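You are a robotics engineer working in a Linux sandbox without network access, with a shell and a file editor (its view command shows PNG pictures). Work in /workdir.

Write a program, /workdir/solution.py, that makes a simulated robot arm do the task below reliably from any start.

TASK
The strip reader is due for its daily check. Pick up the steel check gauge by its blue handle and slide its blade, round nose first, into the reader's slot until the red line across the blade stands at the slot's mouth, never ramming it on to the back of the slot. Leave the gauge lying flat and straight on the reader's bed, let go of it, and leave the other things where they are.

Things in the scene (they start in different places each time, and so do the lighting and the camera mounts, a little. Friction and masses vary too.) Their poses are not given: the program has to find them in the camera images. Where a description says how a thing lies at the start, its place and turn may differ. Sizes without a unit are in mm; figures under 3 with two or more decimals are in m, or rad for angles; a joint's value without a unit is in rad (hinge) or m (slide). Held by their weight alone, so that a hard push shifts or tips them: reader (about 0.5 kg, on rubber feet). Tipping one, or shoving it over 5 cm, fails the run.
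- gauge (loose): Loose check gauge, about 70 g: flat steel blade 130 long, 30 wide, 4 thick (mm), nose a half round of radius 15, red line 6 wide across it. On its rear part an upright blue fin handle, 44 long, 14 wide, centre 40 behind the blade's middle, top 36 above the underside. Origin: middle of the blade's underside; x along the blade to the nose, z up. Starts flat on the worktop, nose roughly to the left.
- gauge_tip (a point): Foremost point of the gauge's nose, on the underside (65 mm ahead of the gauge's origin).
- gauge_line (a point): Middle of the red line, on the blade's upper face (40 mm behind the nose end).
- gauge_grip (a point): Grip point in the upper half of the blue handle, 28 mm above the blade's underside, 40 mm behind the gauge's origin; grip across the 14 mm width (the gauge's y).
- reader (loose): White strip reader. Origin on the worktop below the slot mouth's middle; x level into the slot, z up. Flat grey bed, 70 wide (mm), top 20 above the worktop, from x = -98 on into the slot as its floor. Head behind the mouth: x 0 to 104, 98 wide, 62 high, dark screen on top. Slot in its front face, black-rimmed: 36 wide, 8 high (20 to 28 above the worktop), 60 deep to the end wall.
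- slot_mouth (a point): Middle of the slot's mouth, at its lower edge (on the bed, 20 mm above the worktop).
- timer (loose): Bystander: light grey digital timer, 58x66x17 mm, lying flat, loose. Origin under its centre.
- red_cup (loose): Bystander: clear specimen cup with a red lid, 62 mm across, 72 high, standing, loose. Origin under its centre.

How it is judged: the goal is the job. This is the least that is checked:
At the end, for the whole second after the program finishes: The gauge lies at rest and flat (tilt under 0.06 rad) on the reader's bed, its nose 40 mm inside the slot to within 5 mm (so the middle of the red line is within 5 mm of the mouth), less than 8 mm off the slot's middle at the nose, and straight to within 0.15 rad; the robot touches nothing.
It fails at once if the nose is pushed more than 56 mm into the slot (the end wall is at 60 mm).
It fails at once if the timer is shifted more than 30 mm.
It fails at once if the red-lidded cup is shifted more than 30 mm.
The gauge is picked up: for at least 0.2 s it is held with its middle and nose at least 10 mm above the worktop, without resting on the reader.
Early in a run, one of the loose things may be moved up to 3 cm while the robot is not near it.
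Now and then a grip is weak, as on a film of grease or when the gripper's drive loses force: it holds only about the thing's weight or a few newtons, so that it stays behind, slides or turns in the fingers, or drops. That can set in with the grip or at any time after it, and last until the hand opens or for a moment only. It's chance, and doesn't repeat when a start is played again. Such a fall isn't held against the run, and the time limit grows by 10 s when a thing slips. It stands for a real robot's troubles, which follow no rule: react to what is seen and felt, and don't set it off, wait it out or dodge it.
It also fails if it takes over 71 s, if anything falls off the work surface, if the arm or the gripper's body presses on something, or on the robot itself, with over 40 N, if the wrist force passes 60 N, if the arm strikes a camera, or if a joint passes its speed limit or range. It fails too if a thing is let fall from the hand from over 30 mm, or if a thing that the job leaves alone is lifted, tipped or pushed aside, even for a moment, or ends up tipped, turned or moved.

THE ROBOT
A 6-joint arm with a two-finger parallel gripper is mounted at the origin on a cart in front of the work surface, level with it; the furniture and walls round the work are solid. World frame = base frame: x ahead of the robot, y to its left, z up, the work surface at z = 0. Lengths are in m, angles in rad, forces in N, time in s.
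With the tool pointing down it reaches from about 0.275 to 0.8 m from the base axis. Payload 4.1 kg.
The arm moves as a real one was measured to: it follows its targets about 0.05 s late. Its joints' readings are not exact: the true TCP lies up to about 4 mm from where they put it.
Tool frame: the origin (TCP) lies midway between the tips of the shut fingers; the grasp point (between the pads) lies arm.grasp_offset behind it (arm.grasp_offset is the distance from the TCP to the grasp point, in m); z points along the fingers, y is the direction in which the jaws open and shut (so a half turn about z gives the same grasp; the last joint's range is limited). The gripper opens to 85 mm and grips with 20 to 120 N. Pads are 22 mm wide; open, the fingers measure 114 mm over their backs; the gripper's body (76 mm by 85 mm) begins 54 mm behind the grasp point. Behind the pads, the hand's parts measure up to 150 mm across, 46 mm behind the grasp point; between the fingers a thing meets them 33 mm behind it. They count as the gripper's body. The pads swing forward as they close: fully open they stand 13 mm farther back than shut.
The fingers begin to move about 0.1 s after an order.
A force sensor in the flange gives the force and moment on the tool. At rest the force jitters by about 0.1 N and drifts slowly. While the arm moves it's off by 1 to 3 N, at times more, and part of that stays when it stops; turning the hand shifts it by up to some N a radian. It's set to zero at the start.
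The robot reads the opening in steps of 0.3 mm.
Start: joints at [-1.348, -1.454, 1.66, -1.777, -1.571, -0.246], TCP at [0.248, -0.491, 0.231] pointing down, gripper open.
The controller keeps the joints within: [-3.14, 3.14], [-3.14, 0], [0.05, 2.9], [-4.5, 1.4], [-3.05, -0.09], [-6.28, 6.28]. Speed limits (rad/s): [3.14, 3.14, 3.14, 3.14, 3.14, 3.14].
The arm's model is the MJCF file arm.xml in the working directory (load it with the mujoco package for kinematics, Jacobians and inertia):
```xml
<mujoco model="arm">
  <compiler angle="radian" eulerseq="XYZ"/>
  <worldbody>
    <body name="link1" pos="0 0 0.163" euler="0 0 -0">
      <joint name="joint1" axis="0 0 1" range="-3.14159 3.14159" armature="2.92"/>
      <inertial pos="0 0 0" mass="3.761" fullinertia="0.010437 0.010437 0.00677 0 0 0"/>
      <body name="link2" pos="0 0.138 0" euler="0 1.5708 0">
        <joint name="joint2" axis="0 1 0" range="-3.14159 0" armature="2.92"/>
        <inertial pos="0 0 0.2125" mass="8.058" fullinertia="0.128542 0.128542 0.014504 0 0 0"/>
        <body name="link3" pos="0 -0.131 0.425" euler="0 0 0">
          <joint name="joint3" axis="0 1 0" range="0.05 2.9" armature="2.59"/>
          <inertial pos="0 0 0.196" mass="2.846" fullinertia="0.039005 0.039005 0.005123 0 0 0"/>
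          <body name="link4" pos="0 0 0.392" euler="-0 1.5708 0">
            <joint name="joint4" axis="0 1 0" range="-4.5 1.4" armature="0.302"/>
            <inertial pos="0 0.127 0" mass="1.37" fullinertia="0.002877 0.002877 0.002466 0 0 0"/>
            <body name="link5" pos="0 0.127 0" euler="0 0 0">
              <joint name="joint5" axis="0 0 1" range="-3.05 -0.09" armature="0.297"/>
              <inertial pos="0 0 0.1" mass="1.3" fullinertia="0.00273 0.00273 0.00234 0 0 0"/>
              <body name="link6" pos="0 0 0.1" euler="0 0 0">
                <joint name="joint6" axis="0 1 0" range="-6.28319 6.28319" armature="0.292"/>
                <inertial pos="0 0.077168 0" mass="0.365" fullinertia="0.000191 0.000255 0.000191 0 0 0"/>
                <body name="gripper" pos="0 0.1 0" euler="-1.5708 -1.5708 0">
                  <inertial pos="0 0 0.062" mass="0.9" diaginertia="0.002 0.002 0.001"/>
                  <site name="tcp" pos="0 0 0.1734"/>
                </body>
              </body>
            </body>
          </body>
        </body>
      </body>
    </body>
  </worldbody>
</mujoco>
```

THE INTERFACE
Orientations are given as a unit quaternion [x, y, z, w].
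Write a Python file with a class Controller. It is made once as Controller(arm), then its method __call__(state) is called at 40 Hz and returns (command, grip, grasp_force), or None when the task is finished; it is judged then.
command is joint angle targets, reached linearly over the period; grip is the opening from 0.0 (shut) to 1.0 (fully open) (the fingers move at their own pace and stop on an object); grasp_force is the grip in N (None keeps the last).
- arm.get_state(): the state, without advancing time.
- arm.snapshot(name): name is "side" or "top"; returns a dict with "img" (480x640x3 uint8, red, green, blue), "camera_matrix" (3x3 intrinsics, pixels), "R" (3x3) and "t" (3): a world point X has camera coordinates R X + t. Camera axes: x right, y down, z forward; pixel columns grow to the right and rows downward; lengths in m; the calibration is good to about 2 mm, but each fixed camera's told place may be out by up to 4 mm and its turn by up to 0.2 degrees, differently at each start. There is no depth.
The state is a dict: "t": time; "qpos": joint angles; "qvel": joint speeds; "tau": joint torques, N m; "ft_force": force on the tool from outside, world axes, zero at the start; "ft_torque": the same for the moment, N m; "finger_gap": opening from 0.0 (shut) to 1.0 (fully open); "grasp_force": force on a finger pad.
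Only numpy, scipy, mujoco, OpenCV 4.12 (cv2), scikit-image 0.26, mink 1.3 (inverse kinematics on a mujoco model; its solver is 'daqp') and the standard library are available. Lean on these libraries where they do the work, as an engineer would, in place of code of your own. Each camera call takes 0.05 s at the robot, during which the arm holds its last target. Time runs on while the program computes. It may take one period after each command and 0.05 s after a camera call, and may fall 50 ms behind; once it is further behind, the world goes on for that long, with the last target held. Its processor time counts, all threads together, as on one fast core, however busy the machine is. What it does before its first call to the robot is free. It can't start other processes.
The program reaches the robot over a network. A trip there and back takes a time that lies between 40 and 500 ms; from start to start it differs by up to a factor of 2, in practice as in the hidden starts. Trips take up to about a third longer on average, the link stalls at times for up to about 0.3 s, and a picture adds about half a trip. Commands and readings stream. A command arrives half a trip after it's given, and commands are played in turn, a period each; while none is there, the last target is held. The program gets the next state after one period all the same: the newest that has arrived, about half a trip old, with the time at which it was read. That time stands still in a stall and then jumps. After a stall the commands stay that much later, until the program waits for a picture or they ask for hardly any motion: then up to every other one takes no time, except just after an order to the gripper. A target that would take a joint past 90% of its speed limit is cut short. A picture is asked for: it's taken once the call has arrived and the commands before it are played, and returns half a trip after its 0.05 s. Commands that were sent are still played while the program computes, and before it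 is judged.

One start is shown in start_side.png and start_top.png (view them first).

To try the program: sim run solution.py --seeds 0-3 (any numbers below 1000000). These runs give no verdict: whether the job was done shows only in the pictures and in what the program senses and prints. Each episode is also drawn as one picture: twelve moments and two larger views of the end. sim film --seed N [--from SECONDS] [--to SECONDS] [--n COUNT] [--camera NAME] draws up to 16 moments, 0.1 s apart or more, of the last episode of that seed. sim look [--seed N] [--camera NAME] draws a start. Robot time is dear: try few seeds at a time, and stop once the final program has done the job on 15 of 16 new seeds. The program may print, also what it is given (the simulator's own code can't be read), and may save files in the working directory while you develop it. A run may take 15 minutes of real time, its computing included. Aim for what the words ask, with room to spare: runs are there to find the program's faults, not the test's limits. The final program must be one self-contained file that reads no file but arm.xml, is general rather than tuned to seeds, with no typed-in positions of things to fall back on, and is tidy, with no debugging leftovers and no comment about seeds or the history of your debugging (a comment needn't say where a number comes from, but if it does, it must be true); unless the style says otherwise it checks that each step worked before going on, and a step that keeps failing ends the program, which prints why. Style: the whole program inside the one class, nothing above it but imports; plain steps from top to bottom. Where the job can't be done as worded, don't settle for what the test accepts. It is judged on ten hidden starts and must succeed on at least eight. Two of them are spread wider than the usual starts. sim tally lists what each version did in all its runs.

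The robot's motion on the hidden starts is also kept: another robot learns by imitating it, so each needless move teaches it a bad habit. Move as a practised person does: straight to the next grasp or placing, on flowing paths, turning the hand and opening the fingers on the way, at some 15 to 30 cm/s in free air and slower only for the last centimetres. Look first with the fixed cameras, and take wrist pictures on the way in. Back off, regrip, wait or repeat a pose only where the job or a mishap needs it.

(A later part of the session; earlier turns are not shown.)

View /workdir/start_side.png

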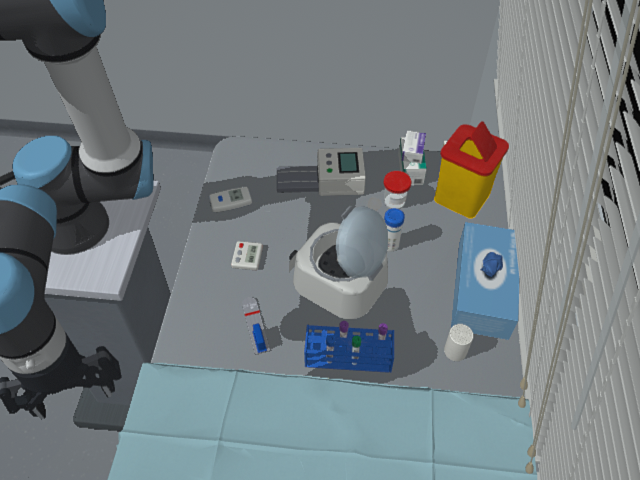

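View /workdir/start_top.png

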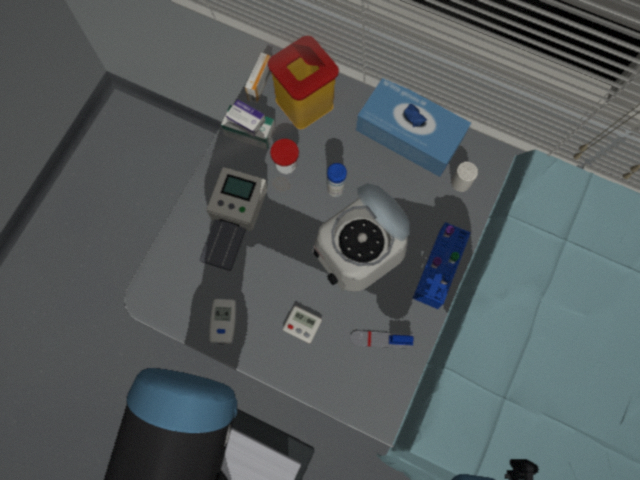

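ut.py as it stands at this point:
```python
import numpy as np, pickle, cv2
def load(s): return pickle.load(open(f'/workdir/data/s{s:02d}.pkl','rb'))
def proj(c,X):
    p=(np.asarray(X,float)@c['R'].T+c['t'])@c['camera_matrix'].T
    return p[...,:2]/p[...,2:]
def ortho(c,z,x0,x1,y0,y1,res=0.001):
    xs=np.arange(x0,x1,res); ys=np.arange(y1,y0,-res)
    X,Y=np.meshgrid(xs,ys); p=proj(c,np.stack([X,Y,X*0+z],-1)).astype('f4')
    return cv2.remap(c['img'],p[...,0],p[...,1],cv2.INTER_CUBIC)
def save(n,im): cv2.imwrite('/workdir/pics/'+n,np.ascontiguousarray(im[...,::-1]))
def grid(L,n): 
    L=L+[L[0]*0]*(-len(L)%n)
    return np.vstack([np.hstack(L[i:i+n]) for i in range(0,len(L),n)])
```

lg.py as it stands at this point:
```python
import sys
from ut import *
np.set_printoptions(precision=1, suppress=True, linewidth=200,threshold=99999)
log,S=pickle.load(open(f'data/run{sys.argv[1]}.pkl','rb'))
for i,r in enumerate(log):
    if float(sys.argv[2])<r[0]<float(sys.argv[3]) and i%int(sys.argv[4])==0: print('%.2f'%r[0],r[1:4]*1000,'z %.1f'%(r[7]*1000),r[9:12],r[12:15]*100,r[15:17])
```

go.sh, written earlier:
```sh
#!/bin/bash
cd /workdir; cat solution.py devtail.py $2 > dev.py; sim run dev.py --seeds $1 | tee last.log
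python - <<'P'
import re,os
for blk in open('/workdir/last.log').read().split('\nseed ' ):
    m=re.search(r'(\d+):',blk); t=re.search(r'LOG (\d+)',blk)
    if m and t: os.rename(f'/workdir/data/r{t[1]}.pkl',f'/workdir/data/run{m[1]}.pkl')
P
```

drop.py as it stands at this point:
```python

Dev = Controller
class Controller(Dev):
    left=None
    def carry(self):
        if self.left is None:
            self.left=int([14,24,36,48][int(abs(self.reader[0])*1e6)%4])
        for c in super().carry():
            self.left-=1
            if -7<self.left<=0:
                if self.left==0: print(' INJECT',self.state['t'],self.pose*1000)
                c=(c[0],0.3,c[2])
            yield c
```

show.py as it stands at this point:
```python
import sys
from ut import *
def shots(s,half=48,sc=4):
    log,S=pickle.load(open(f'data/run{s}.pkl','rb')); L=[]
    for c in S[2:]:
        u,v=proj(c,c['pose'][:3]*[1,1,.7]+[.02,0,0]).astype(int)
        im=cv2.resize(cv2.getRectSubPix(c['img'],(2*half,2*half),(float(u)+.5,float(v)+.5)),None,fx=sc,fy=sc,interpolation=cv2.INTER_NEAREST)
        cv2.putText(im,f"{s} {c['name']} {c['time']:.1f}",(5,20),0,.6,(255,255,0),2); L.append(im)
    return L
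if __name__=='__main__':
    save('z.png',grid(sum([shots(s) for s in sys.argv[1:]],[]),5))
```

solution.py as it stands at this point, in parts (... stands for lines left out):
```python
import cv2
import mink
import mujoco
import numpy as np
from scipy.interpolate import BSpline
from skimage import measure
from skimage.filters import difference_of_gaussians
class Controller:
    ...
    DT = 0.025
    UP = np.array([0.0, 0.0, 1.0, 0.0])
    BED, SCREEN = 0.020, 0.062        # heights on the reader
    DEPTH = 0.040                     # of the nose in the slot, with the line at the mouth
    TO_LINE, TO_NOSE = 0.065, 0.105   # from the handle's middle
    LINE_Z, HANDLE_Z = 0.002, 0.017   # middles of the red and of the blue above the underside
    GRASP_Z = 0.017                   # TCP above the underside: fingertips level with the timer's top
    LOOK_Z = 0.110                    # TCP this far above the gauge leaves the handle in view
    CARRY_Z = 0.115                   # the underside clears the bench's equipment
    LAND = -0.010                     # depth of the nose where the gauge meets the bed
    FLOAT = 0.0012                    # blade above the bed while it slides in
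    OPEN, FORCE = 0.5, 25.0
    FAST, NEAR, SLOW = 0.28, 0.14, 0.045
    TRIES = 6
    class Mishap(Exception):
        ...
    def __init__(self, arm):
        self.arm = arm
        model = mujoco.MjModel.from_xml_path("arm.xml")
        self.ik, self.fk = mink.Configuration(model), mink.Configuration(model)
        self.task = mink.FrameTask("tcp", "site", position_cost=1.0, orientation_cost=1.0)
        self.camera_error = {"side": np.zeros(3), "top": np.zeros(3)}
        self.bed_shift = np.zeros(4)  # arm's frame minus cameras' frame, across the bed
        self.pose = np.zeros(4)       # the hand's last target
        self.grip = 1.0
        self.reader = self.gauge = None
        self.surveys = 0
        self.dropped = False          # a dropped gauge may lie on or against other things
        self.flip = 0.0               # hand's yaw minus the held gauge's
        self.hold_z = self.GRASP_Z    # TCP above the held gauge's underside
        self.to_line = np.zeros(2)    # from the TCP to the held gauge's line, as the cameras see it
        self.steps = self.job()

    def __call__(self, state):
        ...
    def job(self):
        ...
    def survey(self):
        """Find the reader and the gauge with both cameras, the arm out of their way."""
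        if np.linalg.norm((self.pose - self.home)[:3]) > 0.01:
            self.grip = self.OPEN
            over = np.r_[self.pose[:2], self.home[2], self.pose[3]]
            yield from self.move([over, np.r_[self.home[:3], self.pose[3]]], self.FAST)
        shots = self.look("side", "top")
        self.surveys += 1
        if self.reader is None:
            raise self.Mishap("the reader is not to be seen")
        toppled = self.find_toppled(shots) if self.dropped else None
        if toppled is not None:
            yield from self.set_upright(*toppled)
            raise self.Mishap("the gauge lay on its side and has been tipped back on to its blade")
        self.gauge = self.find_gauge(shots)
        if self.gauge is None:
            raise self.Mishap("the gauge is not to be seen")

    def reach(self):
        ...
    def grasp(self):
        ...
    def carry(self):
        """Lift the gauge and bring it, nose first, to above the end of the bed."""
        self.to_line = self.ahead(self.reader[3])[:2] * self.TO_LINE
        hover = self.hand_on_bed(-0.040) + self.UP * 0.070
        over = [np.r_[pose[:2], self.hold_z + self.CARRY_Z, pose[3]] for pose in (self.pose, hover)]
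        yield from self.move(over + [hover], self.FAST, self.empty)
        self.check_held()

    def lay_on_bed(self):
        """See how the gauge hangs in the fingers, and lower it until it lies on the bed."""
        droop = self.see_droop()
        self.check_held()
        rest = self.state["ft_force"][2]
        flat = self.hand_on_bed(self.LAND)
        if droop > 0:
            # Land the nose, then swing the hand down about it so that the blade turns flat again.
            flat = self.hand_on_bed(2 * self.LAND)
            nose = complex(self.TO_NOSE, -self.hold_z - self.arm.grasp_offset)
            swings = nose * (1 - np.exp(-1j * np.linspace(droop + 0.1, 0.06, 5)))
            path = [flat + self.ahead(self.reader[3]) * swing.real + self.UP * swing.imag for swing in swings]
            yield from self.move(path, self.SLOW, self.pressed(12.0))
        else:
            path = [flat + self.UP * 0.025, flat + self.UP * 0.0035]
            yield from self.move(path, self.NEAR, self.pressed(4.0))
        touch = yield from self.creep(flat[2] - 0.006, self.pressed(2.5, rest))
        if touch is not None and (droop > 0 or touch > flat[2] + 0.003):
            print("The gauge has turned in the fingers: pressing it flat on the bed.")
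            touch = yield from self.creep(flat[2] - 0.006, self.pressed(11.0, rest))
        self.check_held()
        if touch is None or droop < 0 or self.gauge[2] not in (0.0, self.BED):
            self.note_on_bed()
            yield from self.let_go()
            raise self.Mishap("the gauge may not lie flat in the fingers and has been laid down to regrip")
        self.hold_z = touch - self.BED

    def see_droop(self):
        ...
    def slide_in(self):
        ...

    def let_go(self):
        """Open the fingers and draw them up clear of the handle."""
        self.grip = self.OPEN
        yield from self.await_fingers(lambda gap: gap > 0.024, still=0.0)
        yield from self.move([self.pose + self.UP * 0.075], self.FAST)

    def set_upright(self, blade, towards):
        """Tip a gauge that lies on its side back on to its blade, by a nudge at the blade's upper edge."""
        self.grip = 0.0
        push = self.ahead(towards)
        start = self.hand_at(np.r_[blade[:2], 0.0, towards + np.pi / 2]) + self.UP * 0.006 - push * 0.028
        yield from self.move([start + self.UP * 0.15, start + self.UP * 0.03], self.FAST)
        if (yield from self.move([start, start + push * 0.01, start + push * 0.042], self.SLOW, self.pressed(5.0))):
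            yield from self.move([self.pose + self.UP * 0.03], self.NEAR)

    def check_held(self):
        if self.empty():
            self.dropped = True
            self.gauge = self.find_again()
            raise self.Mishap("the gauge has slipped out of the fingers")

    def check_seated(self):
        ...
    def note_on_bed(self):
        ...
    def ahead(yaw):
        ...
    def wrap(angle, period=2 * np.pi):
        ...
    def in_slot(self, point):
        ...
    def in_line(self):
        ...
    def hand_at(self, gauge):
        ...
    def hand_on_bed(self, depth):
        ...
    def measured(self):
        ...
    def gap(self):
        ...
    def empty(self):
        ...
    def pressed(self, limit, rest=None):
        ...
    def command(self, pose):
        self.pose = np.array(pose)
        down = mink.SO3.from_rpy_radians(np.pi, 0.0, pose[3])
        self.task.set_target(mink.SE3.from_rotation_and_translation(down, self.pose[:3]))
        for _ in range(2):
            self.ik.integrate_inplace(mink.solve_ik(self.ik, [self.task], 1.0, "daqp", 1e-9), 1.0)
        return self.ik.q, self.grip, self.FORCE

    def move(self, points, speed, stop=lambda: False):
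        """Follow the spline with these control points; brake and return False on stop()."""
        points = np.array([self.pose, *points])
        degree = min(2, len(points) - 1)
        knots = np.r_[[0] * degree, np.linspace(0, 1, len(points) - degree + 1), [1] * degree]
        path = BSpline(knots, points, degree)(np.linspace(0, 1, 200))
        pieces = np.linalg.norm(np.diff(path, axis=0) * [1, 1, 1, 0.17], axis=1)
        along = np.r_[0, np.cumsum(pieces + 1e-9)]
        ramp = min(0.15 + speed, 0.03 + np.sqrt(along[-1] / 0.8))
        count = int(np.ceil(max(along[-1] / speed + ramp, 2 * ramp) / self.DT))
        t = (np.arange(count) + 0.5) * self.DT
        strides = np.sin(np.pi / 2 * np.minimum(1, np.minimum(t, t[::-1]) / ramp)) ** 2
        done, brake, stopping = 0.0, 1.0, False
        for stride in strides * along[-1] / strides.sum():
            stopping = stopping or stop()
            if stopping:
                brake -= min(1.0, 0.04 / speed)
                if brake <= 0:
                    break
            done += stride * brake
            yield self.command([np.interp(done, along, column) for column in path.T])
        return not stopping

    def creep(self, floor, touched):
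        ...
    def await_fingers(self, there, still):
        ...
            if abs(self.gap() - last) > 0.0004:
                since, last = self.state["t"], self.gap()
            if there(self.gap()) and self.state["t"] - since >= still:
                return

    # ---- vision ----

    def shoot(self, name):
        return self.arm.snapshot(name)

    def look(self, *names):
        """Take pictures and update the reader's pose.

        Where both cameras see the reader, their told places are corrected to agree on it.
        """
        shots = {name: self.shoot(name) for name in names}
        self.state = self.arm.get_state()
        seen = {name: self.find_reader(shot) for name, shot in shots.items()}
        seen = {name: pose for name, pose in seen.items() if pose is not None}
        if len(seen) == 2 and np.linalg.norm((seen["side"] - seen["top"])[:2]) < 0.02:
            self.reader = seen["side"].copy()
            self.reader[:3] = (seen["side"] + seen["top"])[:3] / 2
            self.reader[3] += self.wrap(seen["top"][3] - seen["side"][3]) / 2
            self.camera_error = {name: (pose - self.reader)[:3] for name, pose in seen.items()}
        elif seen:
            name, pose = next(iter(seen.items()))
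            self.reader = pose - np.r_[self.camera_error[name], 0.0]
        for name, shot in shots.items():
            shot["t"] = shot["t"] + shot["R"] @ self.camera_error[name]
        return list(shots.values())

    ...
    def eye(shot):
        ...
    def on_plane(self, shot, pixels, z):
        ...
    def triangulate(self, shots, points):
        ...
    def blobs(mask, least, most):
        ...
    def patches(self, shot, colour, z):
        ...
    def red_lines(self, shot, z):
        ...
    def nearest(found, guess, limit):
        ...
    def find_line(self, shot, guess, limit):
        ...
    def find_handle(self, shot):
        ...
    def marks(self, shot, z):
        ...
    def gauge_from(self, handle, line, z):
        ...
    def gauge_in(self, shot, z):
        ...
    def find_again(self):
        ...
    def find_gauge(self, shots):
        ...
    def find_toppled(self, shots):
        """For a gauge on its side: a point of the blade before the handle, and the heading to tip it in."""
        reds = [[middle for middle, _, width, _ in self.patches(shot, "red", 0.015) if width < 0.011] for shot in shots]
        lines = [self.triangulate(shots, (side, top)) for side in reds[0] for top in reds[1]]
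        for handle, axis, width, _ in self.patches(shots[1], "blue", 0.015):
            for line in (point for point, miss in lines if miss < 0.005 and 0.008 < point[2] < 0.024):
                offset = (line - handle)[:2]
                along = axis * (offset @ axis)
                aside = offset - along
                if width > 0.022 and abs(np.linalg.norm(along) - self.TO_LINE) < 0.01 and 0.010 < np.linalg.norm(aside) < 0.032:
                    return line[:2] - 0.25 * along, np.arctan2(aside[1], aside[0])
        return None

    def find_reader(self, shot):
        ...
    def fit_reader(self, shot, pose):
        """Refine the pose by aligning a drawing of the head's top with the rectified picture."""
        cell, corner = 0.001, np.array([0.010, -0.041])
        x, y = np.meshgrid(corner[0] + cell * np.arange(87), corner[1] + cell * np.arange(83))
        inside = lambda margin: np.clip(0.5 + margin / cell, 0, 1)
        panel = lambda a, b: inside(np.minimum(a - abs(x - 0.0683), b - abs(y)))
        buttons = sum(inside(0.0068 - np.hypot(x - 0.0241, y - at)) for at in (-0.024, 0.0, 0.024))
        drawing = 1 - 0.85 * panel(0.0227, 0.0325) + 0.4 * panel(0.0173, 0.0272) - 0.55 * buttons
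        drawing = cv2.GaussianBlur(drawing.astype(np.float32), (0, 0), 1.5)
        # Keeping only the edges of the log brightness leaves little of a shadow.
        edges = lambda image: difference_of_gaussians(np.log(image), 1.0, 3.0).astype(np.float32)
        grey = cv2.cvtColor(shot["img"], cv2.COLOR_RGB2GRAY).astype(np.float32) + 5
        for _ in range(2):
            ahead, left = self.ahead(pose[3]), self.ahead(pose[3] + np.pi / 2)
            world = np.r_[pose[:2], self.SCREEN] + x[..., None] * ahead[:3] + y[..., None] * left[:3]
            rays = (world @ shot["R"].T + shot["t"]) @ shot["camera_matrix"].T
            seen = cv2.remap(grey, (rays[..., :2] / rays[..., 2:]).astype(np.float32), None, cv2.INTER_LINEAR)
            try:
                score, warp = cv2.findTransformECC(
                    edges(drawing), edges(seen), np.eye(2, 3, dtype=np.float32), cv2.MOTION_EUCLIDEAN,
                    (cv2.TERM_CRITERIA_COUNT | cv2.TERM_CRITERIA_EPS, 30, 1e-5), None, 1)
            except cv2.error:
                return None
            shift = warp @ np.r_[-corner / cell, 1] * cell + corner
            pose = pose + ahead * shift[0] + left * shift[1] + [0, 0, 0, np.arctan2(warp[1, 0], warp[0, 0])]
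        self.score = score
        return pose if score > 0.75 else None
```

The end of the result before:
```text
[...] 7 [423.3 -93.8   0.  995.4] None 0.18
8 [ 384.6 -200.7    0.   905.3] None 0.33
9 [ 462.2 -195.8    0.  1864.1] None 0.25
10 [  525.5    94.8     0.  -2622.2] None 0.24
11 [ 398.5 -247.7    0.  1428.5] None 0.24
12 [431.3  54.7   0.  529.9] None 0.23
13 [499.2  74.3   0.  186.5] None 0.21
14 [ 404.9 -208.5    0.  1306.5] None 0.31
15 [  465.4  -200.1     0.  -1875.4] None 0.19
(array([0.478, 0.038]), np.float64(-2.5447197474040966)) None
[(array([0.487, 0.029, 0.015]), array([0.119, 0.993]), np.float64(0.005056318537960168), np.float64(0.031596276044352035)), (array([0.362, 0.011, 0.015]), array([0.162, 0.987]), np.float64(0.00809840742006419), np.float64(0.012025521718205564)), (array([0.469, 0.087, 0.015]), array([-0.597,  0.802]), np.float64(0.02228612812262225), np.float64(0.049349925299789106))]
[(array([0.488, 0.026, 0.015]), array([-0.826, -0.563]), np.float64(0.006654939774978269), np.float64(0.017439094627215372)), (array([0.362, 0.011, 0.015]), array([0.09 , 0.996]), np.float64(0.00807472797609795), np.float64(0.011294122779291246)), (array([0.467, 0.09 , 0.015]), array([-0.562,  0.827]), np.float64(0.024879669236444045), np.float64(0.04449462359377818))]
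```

```bash
cd /workdir; python - <<'E'
s=open('solution.py').read()
s=s.replace("[over, np.r_[self.home[:3], self.pose[3]]]","[over, self.home]")
open('solution.py','w').write(s)
from ut import *
from solution import Controller
worst=0
for gy in np.arange(-3.14,3.14,.2):
  for ry in (-.5,.7):
    C=Controller(None); C.state=load(0)['st']; C.ik.update(C.state['qpos']); C.pose=C.measured(); y0=C.pose[3]
    g=np.r_[.42,0,0,gy]; h=C.hand_at(g); list(C.move([h],2)); C.flip=np.pi*np.round((h[3]-gy)/np.pi); C.reader=np.r_[.42,.29,.02,ry]; C.to_line=C.ahead(ry)[:2]*.065
    list(C.move([C.hand_on_bed(-.04)],2)); worst=max(worst,abs(C.ik.q[5]))
print(y0,worst)
E
cat > pivot.py <<'E'

Dev = Controller
class Controller(Dev):
    left=None
    def see_droop(self):
        d=super().see_droop(); print(' droop %.2f'%d,self.to_line*1000); return d
    def carry(self):
        if self.left is None:
            self.left=40; self.n=int([3,4,5][int(abs(self.reader[0])*1e6)%3])
        for c in super().carry():
            self.left-=1
            if -self.n<self.left<=0:
                if self.left==0: print(' INJECT',self.n,self.state['t'],self.pose*1000)
                c=(c[0],0.175,c[2])
            yield c
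E
sed -i 's/\[14,24,36,48\]\[int(abs(self.reader\[0\])\*1e6)%4\]/48/' drop.py
./go.sh 20-22 drop.py; ./go.sh 24-26 pivot.py
```

```text
-1.1019923267940959 5.7751680841966
seed 20: ran (50.78 s, 0.36 s of it while the program computed)
  peaks {'wrist_N': 4.54, 'joint_speed': 0.41}
     0.3 survey [ 412.1 -181.8    0.  -457.9] reader [475.8 216.4  20.  212.6]
     INJECT 5.3583 [369.4  19.4 131.9 -91. ]
    6.3 s: the gauge has slipped out of the fingers
    14.7 s: the gauge lay on its side and has been tipped back on to its blade
    23.0 s: the gauge lay on its side and has been tipped back on to its blade
    31.8 s: the gauge lay on its side and has been tipped back on to its blade
    40.7 s: the gauge lay on its side and has been tipped back on to its blade
    49.4 s: the gauge lay on its side and has been tipped back on to its blade
    Giving up after 6 tries.
    LOG 1799216512963 gripF [0. 0.]
seed 21: ran (22.94 s, 0.32 s of it while the program computed)
  peaks {'wrist_N': 15.14, 'joint_speed': 0.27}
     0.3 survey [  388.7  -202.      0.  -1326. ] reader [509.6 256.3  20.   -4.9]
     INJECT 5.0333 [ 378.3   -3.7  131.4 -754.8]
    5.9 s: the gauge has slipped out of the fingers
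     9.3 survey [  413.5    86.6     0.  -1132.7] reader [530.8 255.2  20.   -4.8]
     13.2 creep 1.65s from 29.0 None
     17.2 line [1.5 2.7 0. ] reader [530.8 255.2  20.   -5.1]
     18.0 creep 0.60s from 40.5 37.6
     19.0 line [-0.1  0.8  0. ] reader [530.8 255.2  20.   -4.7]
    Nose 40.5 mm in, handle 1.0 mm off the middle.
    Done: the gauge lies in the slot with its line at the mouth.
    LOG 1799216513104 gripF [26.1 26.1]
seed 22: ran (44.84 s, 0.47 s of it while the program computed)
  peaks {'wrist_N': 4.7, 'joint_speed': 0.25}
     0.4 survey [  380.   -207.9     0.  -1253.5] reader [543.7 235.   20.  278.3]
     INJECT 5.225 [ 391.1  -24.5  131.8 -554.3]
    6.8 s: the gauge has slipped out of the fingers
    15.7 s: the gauge lay on its side and has been tipped back on to its blade
    24.1 s: the gauge lay on its side and has been tipped back on to its blade
    32.3 s: the gauge lay on its side and has been tipped back on to its blade
    40.2 s: the gauge lay on its side and has been tipped back on to its blade
    43.4 s: the gauge is not to be seen
    Giving up after 6 tries.
    LOG 1799216513130 gripF [0. 0.]
3 run
seed 24: ran (14.24 s, 0.75 s of it while the program computed)
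  peaks {'wrist_N': 3.15, 'joint_speed': 0.53}
     0.5 survey [ 462.7   35.1    0.  1979.6] reader [487.8 234.5  20.  206. ]
     INJECT 4 5.95 [  413.1   107.    131.3 -1914.2]
    6.8 s: the gauge has slipped out of the fingers
    10.4 s: the gauge is not to be seen
    11.0 s: the gauge is not to be seen
    11.6 s: the gauge is not to be seen
    12.2 s: the gauge is not to be seen
    12.8 s: the gauge is not to be seen
    Giving up after 6 tries.
    LOG 1799216610803 gripF [ 0.  27.3]
seed 25: ran (23.97 s, 0.36 s of it while the program computed)
  peaks {'wrist_N': 11.72, 'joint_speed': 0.31}
     0.4 survey [  437.5    64.      0.  -1296. ] reader [558.9 246.2  20.  135.5]
     INJECT 5 5.8333 [ 426.   148.2  132.  -554.8]
    6.6 s: the gauge has slipped out of the fingers
     10.4 survey [ 424.7  173.6    0.  -304.1] reader [544.7 266.   20.  135.1]
     14.6 creep 1.67s from 29.0 None
     18.3 line [1.  3.5 0. ] reader [544.7 266.   20.  133.1]
     droop 0.00 [65.4 12.1]
     19.1 creep 0.59s from 40.5 37.5
     20.0 line [0.1 0.6 0. ] reader [544.7 266.   20.  133.1]
    Nose 40.1 mm in, handle 1.5 mm off the middle.
    Done: the gauge lies in the slot with its line at the mouth.
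    LOG 1799216610866 gripF [27.3 27.3]
seed 26: ran (24.18 s, 0.37 s of it while the program computed)
  peaks {'wrist_N': 16.56, 'joint_speed': 0.48}
     0.5 survey [ 424.8 -164.4    0.  -536.2] reader [594.6 126.   20.  307.3]
     2.9 MOVED [-26.6   1.6   0.    1.4]
     INJECT 3 5.4917 [428.4 -36.5 132.  -98.2]
    6.5 s: the gauge has slipped out of the fingers
     9.9 survey [ 436.7   62.6    0.  -621.9] reader [594.6 126.   20.  307.4]
     14.0 creep 1.82s from 29.0 None
     18.1 line [0.6 4.8 0. ] reader [594.6 126.   20.  310.2]
     droop 0.00 [62.5 24.6]
     18.9 creep 0.70s from 40.5 37.6
     20.1 line [ 0.3 -0.3 -0. ] reader [594.7 126.   20.  310.3]
    Nose 39.4 mm in, handle -0.9 mm off the middle.
    Done: the gauge lies in the slot with its line at the mouth.
    LOG 1799216610806 gripF [26.1 26.1]
3 run
```

```bash
cd /workdir; python - <<'E'
from ut import *
L=[]
for s,idx in ((20,[4,5,6,7,8,9]),(22,[4,6,8,10,12,13]),(24,[3,4,5])):
  log,S=pickle.load(open(f'data/run{s}.pkl','rb'))
  for i in idx:
    c=S[i]; u,v=proj(c,[.42,0.08,0]).astype(int); im=cv2.resize(c['img'][v-80:v+80,u-80:u+80],None,fx=2,fy=2); cv2.putText(im,f"{s} {c['name']} {c['time']:.1f}",(5,20),0,.6,(255,255,0),2); L.append(im)
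save('z.png',grid(L,6))
E
python lg.py 20 12.3 14.8 4
```

View /workdir/pics/z.png

```text
12.40 [407.7  24.1  53.5] z 70.5 [-2.9 -2.4 -0.6] [ 9.8  0.3 -4.5] [0. 0.]
12.50 [407.7  24.1  53. ] z 57.4 [-3.  -2.9 -1.5] [ 1.7  2.6 -4.7] [0. 0.]
12.60 [407.7  24.1  51.5] z 53.0 [-3.  -3.1 -0.3] [-3.   2.9 -3.8] [0. 0.]
12.70 [407.7  24.1  47.3] z 52.8 [-2.8 -3.1  0.5] [-3.6  1.9 -4.6] [0. 0.]
12.80 [407.7  24.3  42.8] z 50.9 [-2.9 -3.1  0.6] [-3.3  1.3 -4.5] [0. 0.]
12.89 [407.7  24.5  38.4] z 46.9 [-2.5 -3.4  0.2] [-3.2  2.3 -4.5] [0. 0.]
12.99 [407.6  24.9  33.9] z 42.5 [-2.9 -3.1  0.4] [-3.8  3.5 -4.8] [0. 0.]
13.09 [407.6  25.5  29.5] z 38.0 [-3.2 -2.9  0.6] [-4.5  3.6 -5.1] [0. 0.]
13.20 [407.4  26.7  25.2] z 33.2 [-2.9 -3.3  0.2] [-3.   2.7 -4.6] [0. 0.]
13.29 [406.9  30.1  23. ] z 29.1 [-2.9 -3.4 -0. ] [-4.2  3.  -4.6] [0. 0.]
13.40 [406.3  34.6  23. ] z 24.5 [-2.9 -3.5 -0.2] [-7.5  1.5 -4.2] [0. 0.]
13.50 [405.7  39.   23. ] z 22.9 [-2.7 -3.2  0.3] [-4.7  2.  -4.4] [0. 0.]
13.60 [405.1  43.4  23. ] z 23.0 [-3.1 -3.3  0.3] [-2.7  2.1 -4.8] [0. 0.]
13.70 [404.5  47.9  23. ] z 23.0 [-2.3 -3.2  0. ] [-5.7 -1.2 -4.1] [0.  0.1]
13.80 [403.9  52.3  23. ] z 23.0 [-2.6 -3.5 -0.2] [-6.4  1.9 -4.8] [0. 0.]
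13.90 [403.3  56.7  23. ] z 23.0 [-2.9 -3.7 -0.2] [-6.1  0.8 -4.7] [0. 0.]
14.00 [402.7  61.2  23. ] z 23.0 [-2.6 -3.4 -0.2] [-6.4  0.6 -3.9] [0. 0.]
14.10 [402.2  64.9  23. ] z 23.0 [-2.7 -3.1 -0.5] [-4.4  0.8 -3.9] [0. 0.]
14.20 [402.   65.7  23. ] z 23.0 [-2.7 -3.7  0.1] [-5.1  2.1 -3.5] [0. 0.]
14.30 [402.   65.7  25. ] z 23.0 [-3.4 -2.4 -0.1] [ 1.8  3.3 -5.1] [0. 0.]
14.40 [402.   65.7  34.7] z 23.0 [-2.6 -3.1 -0.1] [-5.9  3.1 -4.1] [0. 0.]
14.49 [402.   65.7  47.1] z 25.5 [-2.2 -2.6 -1.1] [-3.   1.4 -4.1] [0. 0.]
14.60 [402.   65.7  52.7] z 36.6 [-2.9 -2.9 -0.4] [-2.4  1.  -4.9] [0. 0.]
14.70 [402.   65.7  53.1] z 47.8 [-2.5 -2.6  0.2] [-2.8  0.  -5.4] [0. 0.]
```

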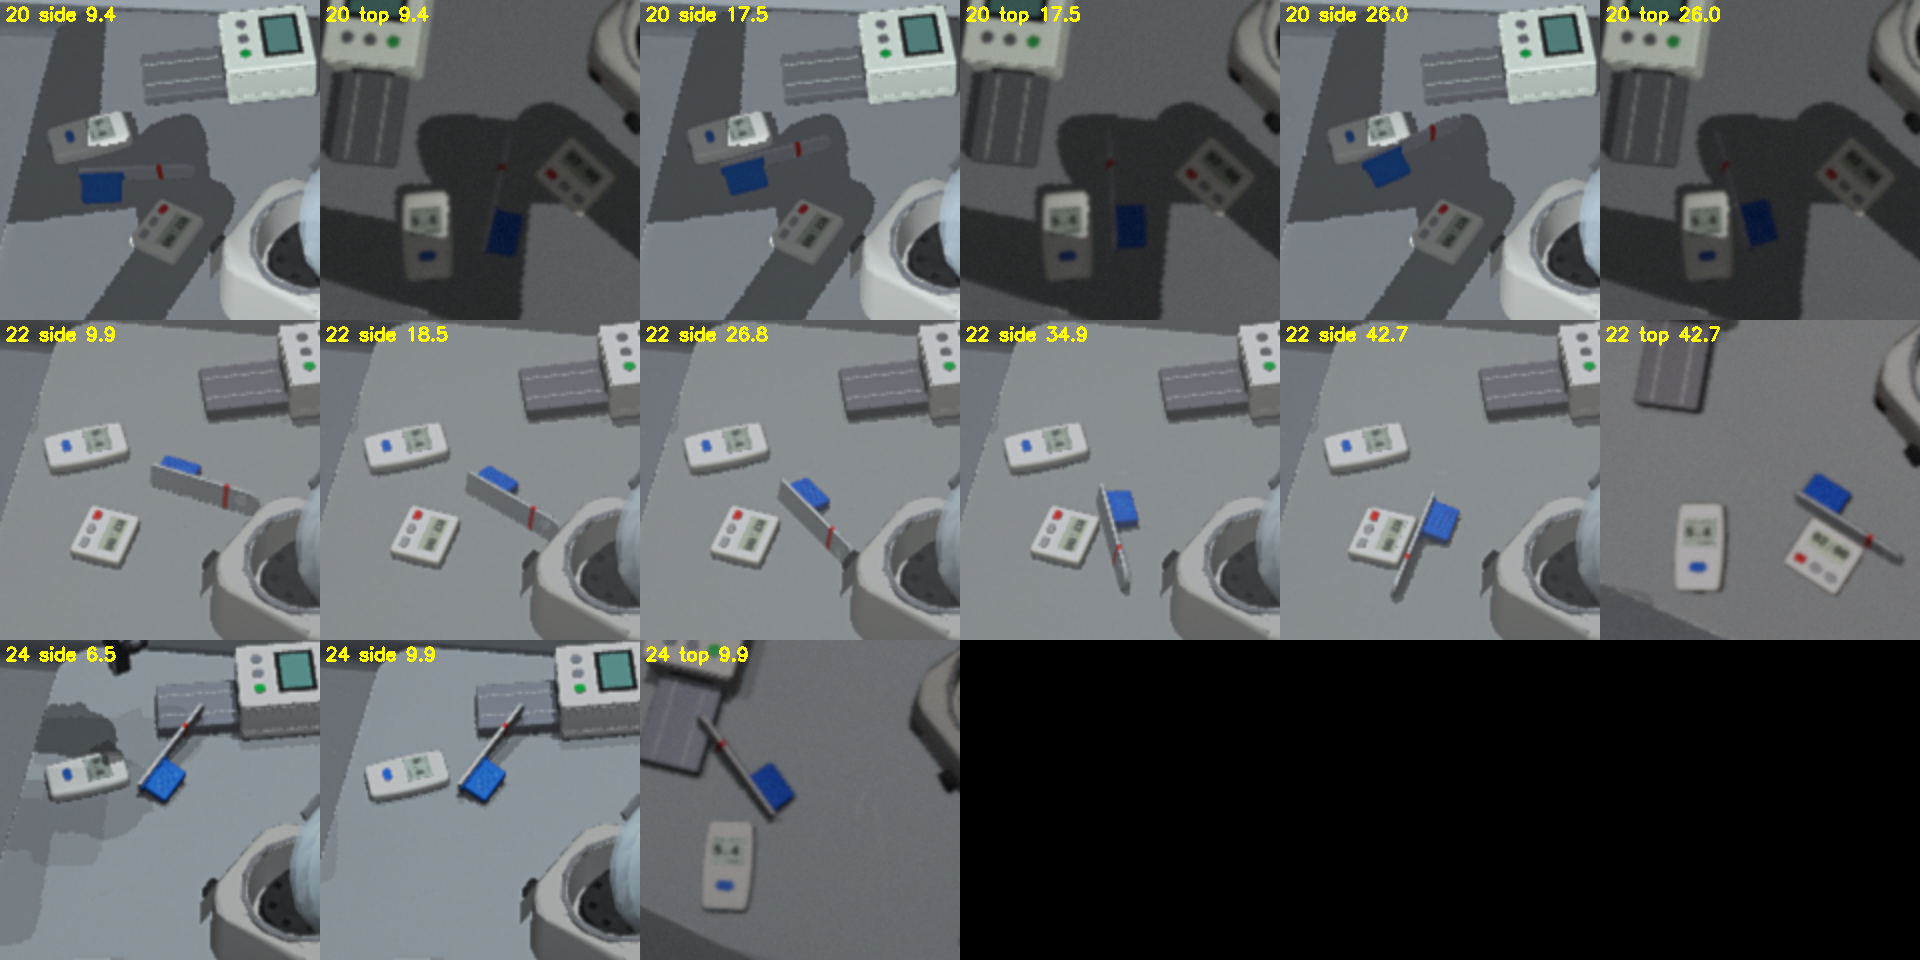

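```bash
cd /workdir; python - <<'E'
s=open('solution.py').read()
a=s.index("    def set_upright"); b=s.index("    def check_held")
s=s[:a]+'''    def set_upright(self, handle, towards):
        """Take a gauge that lies on its side by the handle's ends, and roll it back on to its blade."""
        self.grip = 0.8
        spot = np.r_[handle[:2], 0.0, towards] - self.ahead(towards) * 0.006
        hand = np.r_[self.hand_at(spot)[:2], 0.005, self.hand_at(spot)[3]]
        yield from self.move([hand + self.UP * 0.18, hand + self.UP * 0.06], self.FAST)
        yield from self.move([hand + self.UP * 0.018], self.NEAR, self.pressed(8.0))
        if (yield from self.creep(hand[2], self.pressed(3.0))) is not None:
            yield from self.move([self.pose + self.UP * 0.006], self.SLOW)
        self.grip = 0.0
        yield from self.await_fingers(lambda gap: gap < 0.06, still=0.07)
        if 0.038 < self.gap() < 0.055:
            lean = 0.85 * np.cos(hand[3] - towards)
            yield from self.move([hand + self.UP * 0.035, hand + self.UP * 0.030], 0.03, lean=lean)
        self.grip = 0.8
        yield from self.await_fingers(lambda gap: gap > 0.062, still=0.0)
        yield from self.move([self.pose + self.UP * 0.1], self.NEAR, lean=0.0)

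'''+s[b:]
s=s.replace('"the gauge lay on its side and has been tipped back on to its blade"','"the gauge lay on its side; looking again after rolling it over"')
s=s.replace("        self.grip = 1.0\n","        self.lean = 0.0               # the hand's tilt about its jaws' axis\n        self.grip = 1.0\n")
s=s.replace("from_rpy_radians(np.pi, 0.0, pose[3])","from_rpy_radians(np.pi, self.lean, pose[3])")
s=s.replace("def move(self, points, speed, stop=lambda: False):","def move(self, points, speed, stop=lambda: False, lean=0.0):")
s=s.replace("        done, brake, stopping = 0.0, 1.0, False\n","        leans = [self.lean, lean]\n        done, brake, stopping = 0.0, 1.0, False\n")
s=s.replace("            done += stride * brake\n","            done += stride * brake\n            self.lean = np.interp(done, [0, along[-1]], leans)\n")
s=s.replace("self.NEAR, lean=0.0)","self.NEAR)")
s=s.replace("a point of the blade before the handle, and the heading to tip it in.","the handle's middle, and the heading from there to the blade.")
s=s.replace("return line[:2] - 0.25 * along, np","return handle, np").replace("0.008 < point[2] < 0.024","0.008 < point[2] < 0.04")
s=s.replace('''        hand = np.r_[self.hand_at(spot)[:2], 0.005, self.hand_at(spot)[3]]
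''','''        hand = self.hand_at(spot) + self.UP * (0.005 - self.GRASP_Z)
''')
open('solution.py','w').write(s)
E
cat > pivot.py <<'E'

Dev = Controller
class Controller(Dev):
    inj=None
    def see_droop(self):
        d=super().see_droop(); print(' droop %.2f'%d,self.to_line*1000); return d
    def await_fingers(self,there,still):
        if self.inj is None:
            self.inj=[0.25,0.55][int(abs(self.reader[0])*1e6)%2]; print(' INJECT',self.inj)
            p=self.pose.copy(); self.grip=self.OPEN; a=self.ahead(self.gauge[3]); o=self.arm.grasp_offset
            yield from self.move([p+a*o*np.sin(self.inj)+self.UP*o*(1-np.cos(self.inj))],0.01,lean=-self.inj*np.cos(p[3]-self.gauge[3]))
            self.grip=0
            yield from super().await_fingers(there,still)
            yield from self.move([p+self.UP*.04],.05,lean=self.lean)
            self.pose=self.pose.copy(); self.real=self.pose.copy(); self.pose=p
        else: yield from super().await_fingers(there,still)
    def carry(self):
        if self.real is not None: self.pose=self.real; self.real=None
        yield from super().carry()
E
./go.sh 20,22 drop.py; ./go.sh 24-26 pivot.py
```

```text
seed 20: ran (34.93 s, 0.16 s of it while the program computed)
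  peaks {'wrist_N': 25.53, 'joint_speed': 0.38}
     0.3 survey [ 412.1 -181.8    0.  -457.9] reader [475.8 216.4  20.  212.6]
     INJECT 5.3167 [369.4  19.4 131.9 -91.1]
    6.2 s: the gauge has slipped out of the fingers
     12.8 creep 2.47s from 23.0 None
    18.4 s: the gauge lay on its side; looking again after rolling it over
     21.3 survey [353.2  49.6   0.  135.6] reader [475.8 216.4  20.  212.7]
     25.3 creep 1.70s from 29.0 None
     29.0 line [ 0.5 -4.   0. ] reader [475.8 216.4  20.  212.6]
     29.8 creep 0.80s from 40.5 37.5
     31.1 line [-0.   0.4 -0. ] reader [475.8 216.4  20.  212.7]
    Nose 39.5 mm in, handle 1.1 mm off the middle.
    Done: the gauge lies in the slot with its line at the mouth.
    LOG 1799216779421 gripF [26.7 27.8]
seed 22: ran (37.5 s, 0.25 s of it while the program computed)
  peaks {'wrist_N': 17.39, 'joint_speed': 0.37}
     0.4 survey [  380.   -207.9     0.  -1253.5] reader [543.7 235.   20.  278.3]
     INJECT 5.2583 [ 391.1  -24.5  131.8 -554.4]
    6.9 s: the gauge has slipped out of the fingers
     14.3 creep 2.56s from 23.0 None
    20.1 s: the gauge lay on its side; looking again after rolling it over
     23.5 survey [ 431.2   69.     0.  -295.7] reader [543.7 235.   20.  278.4]
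     27.4 creep 1.88s from 29.0 None
     31.6 line [ 0.7  3.1 -0. ] reader [543.7 235.   20.  281.4]
     32.4 creep 0.70s from 40.5 37.4
     33.5 line [-0.   0.4  0. ] reader [543.7 235.   20.  281.3]
    Nose 39.4 mm in, handle 0.4 mm off the middle.
    Done: the gauge lies in the slot with its line at the mouth.
    LOG 1799216779473 gripF [ 0.  26.3]
2 run
seed 24: ran (17.07 s, 0.17 s of it while the program computed)
  peaks {'wrist_N': 21.24, 'joint_speed': 0.57}
     0.5 survey [ 462.7   35.1    0.  1979.6] reader [487.8 234.5  20.  206. ]
     INJECT 0.25
     8.7 line [-11.8 -17.3  -0. ] reader [487.8 234.6  20.  208.4]
     droop 0.26 [58.7 12.4]
     10.9 creep 0.03s from 43.2 47.7
    The gauge has turned in the fingers: pressing it flat on the bed.
     10.9 creep 1.63s from 47.7 37.2
     12.9 line [-1.2  0.6  0. ] reader [487.8 234.5  20.  208.4]
    Nose 39.7 mm in, handle -0.0 mm off the middle.
    Done: the gauge lies in the slot with its line at the mouth.
    LOG 1799216861460 gripF [26.7 26.8]
seed 25: ran (17.78 s, 0.07 s of it while the program computed)
  peaks {'wrist_N': 17.02, 'joint_speed': 0.42}
     0.4 survey [  437.5    64.      0.  -1296. ] reader [558.9 246.2  20.  135.5]
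     INJECT 0.55
     8.9 line [-31.4 -39.3   0. ] reader [544.7 266.1  20.  133. ]
     droop 0.72 [65.1  8.8]
     12.2 creep 0.03s from 43.2 46.1
    The gauge has turned in the fingers: pressing it flat on the bed.
     12.3 creep 1.05s from 46.1 39.6
     13.7 line [-2.6  3.8 -0. ] reader [544.7 266.1  20.  132.7]
    Nose 40.1 mm in, handle 1.5 mm off the middle.
    Done: the gauge lies in the slot with its line at the mouth.
    LOG 1799216861622 gripF [17.3 29.8]
seed 26: ran (18.42 s, 0.07 s of it while the program computed)
  peaks {'wrist_N': 19.41, 'joint_speed': 0.57}
     0.5 survey [ 424.8 -164.4    0.  -536.2] reader [594.6 126.   20.  307.3]
     2.8 MOVED [-26.5   1.6   0.   -0.2]
     INJECT 0.55
     8.5 line [-20.9 -32.7  -0. ] reader [594.6 126.   20.  310.3]
     droop 0.53 [61.8 19.8]
     11.3 creep 0.03s from 43.2 48.7
    The gauge has turned in the fingers: pressing it flat on the bed.
     11.3 creep 2.39s from 48.7 36.6
     14.1 line [-1.8  4.1 -0. ] reader [594.6 126.   20.  310.4]
    Nose 39.1 mm in, handle -1.4 mm off the middle.
    Done: the gauge lies in the slot with its line at the mouth.
    LOG 1799216861423 gripF [27.7 28.3]
3 run
```

```bash
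cd /workdir; python - <<'E'
s=open('solution.py').read()
a=s.index("        over = [np.r_[pose[:2]"); b=s.index("        self.check_held()",a)
s=s[:a]+'''        start, end = (np.r_[pose[:2], self.hold_z + self.CARRY_Z, pose[3]] for pose in (self.pose, hover))
        # The gauge rises nearly straight, and hardly turns, until it is above its neighbours.
        share = 0.06 / max(0.15, np.linalg.norm((end - start) * [1, 1, 0, self.TO_NOSE]))
        path = [start - self.UP * 0.015, start + (end - start) * share, end, hover]
        yield from self.move(path, self.FAST, self.empty)
'''+s[b:]
s=s.replace('''    def shoot(self, name):
        return self.arm.snapshot(name)

''','').replace("self.shoot(name)","self.arm.snapshot(name)").replace("        self.score = score\n","")
open('solution.py','w').write(s)
s=open('devtail.py').read()
s=s.replace('''    def shoot(self, name):
        s=super().shoot(name); self.shots.append(dict(s,name=name,time=self.state['t'],pose=self.pose.copy(),n=len(self.log))); return s
''','''    def look(self,*names):
        r=super().look(*names); self.shots+=[dict(s,name=n,time=self.state['t'],pose=self.pose.copy(),n=len(self.log)) for s,n in zip(r,names)]; return r
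''')
open('devtail.py','w').write(s)
E
cat > faults.py <<'E'

Dev = Controller
class Controller(Dev):
    used=False
    def mode(self):
        return 0 if self.reader[0]<.5 else 1 if self.reader[0]<.55 else 2
    def carry(self):
        for i,c in enumerate(super().carry()):
            if self.mode()==2 and not self.used:
                if i<16: c=(c[0],0.22,c[2])
                else: self.used=True; print(' INJECT left behind')
            yield c
    def slide_in(self):
        if not self.used and self.mode()<2:
            self.used=True; print(' INJECT',['jam','short'][self.mode()])
            if self.mode()==0: self.hold_z+=.006
            else: self.DEPTH0=True
        yield from super().slide_in(); self.DEPTH0=False
    def hand_on_bed(self,d):
        return super().hand_on_bed(d-.009*getattr(self,'DEPTH0',False))
E
./go.sh 0,7,6 faults.py; ./go.sh 1 faults.py
```

```text
seed 0: ran (38.78 s, 0.12 s of it while the program computed)
  peaks {'wrist_N': 28.54, 'joint_speed': 0.48}
     0.5 survey [430.9 -13.8   0.  857.9] reader [471.5 254.   20.  -42.2]
     7.1 line [-3.4  1.7  0. ] reader [471.6 254.   20.  -40.3]
     7.9 creep 0.73s from 40.5 37.4
     INJECT jam
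     9.2 line [-1.   6.3  0. ] reader [471.6 254.   20.  -40.7]
    The blade caught on the slot's rim.
    Nose -62.2 mm in, handle -18.1 mm off the middle.
    11.7 s: the gauge lies askew
     15.8 survey [310.6 253.9   6.6 -13.8] reader [482.3 253.6  20.  -33.1]
     19.4 MOVED [ -0.6  -0.4   0.  191.6]
     20.4 creep 1.98s from 35.6 None
    24.0 s: the gauge has slipped out of the fingers
     25.6 creep 2.04s from 35.6 None
     29.8 line [-4.4 13.6  0. ] reader [482.3 253.6  20.  -31.6]
     30.6 creep 0.93s from 40.5 36.9
    32.7 s: the gauge may not lie flat in the fingers and has been laid down to regrip
     33.1 MOVED [  5.9   3.5   0.  -12.6]
     34.9 line [ 0.2 -5.1 -0. ] reader [482.3 253.5  20.  -31.7]
    Nose 40.1 mm in, handle 1.7 mm off the middle.
    Done: the gauge lies in the slot with its line at the mouth.
    LOG 1799216980275 gripF [ 6.9 27.3]
seed 7: ran (19.1 s, 0.05 s of it while the program computed)
  peaks {'wrist_N': 25.73, 'joint_speed': 0.4}
     0.4 survey [423.3 -93.8   0.  995.4] reader [548.9 255.8  20.   65.4]
     INJECT left behind
    5.7 s: the gauge has slipped out of the fingers
     7.7 creep 1.77s from 29.0 None
     12.7 line [-5.9 -4.3  0. ] reader [571.7 263.8  20.   65.5]
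     13.5 creep 0.08s from 40.5 44.3
    The gauge has turned in the fingers: pressing it flat on the bed.
     13.6 creep 1.05s from 44.3 38.3
     15.1 line [ 1.6  7.1 -0. ] reader [571.7 263.8  20.   65.4]
    Nose 39.9 mm in, handle -0.2 mm off the middle.
    Done: the gauge lies in the slot with its line at the mouth.
    LOG 1799216980507 gripF [18.3 25.6]
seed 6: ran (16.73 s, 0.09 s of it while the program computed)
  peaks {'wrist_N': 15.55, 'joint_speed': 0.46}
     0.4 survey [ 438.8 -161.5    0.  1505.6] reader [540.3 226.7  20.  139.3]
     7.0 line [-3.   2.7  0. ] reader [540.3 226.7  20.  138.4]
     7.8 creep 0.62s from 40.5 37.9
     INJECT short
     8.9 line [ 0.4 -0.1  0. ] reader [540.3 226.7  20.  138. ]
    Nose 30.7 mm in, handle 0.5 mm off the middle.
    11.3 s: the gauge is not seated
     13.6 line [ 0.3 -0.   0. ] reader [540.3 226.7  20.  138.2]
    Nose 39.5 mm in, handle 0.3 mm off the middle.
    Done: the gauge lies in the slot with its line at the mouth.
    LOG 1799216980413 gripF [26.7 26.7]
3 run
seed 1: ran (18.57 s, 0.07 s of it while the program computed)
  peaks {'wrist_N': 17.39, 'joint_speed': 0.29}
     0.5 survey [  410.6   -66.8     0.  -1035.3] reader [550.8 247.6  20.  425.6]
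     INJECT left behind
    5.8 s: the gauge has slipped out of the fingers
     7.8 creep 1.82s from 29.0 None
     12.6 line [2.2 4.  0. ] reader [550.8 247.6  20.  429.5]
     13.4 creep 0.71s from 40.5 37.6
     14.5 line [-0.   0.6  0. ] reader [550.8 247.6  20.  429.4]
    Nose 39.3 mm in, handle 0.7 mm off the middle.
    Done: the gauge lies in the slot with its line at the mouth.
    LOG 1799217099142 gripF [26. 26.]
1 run
```

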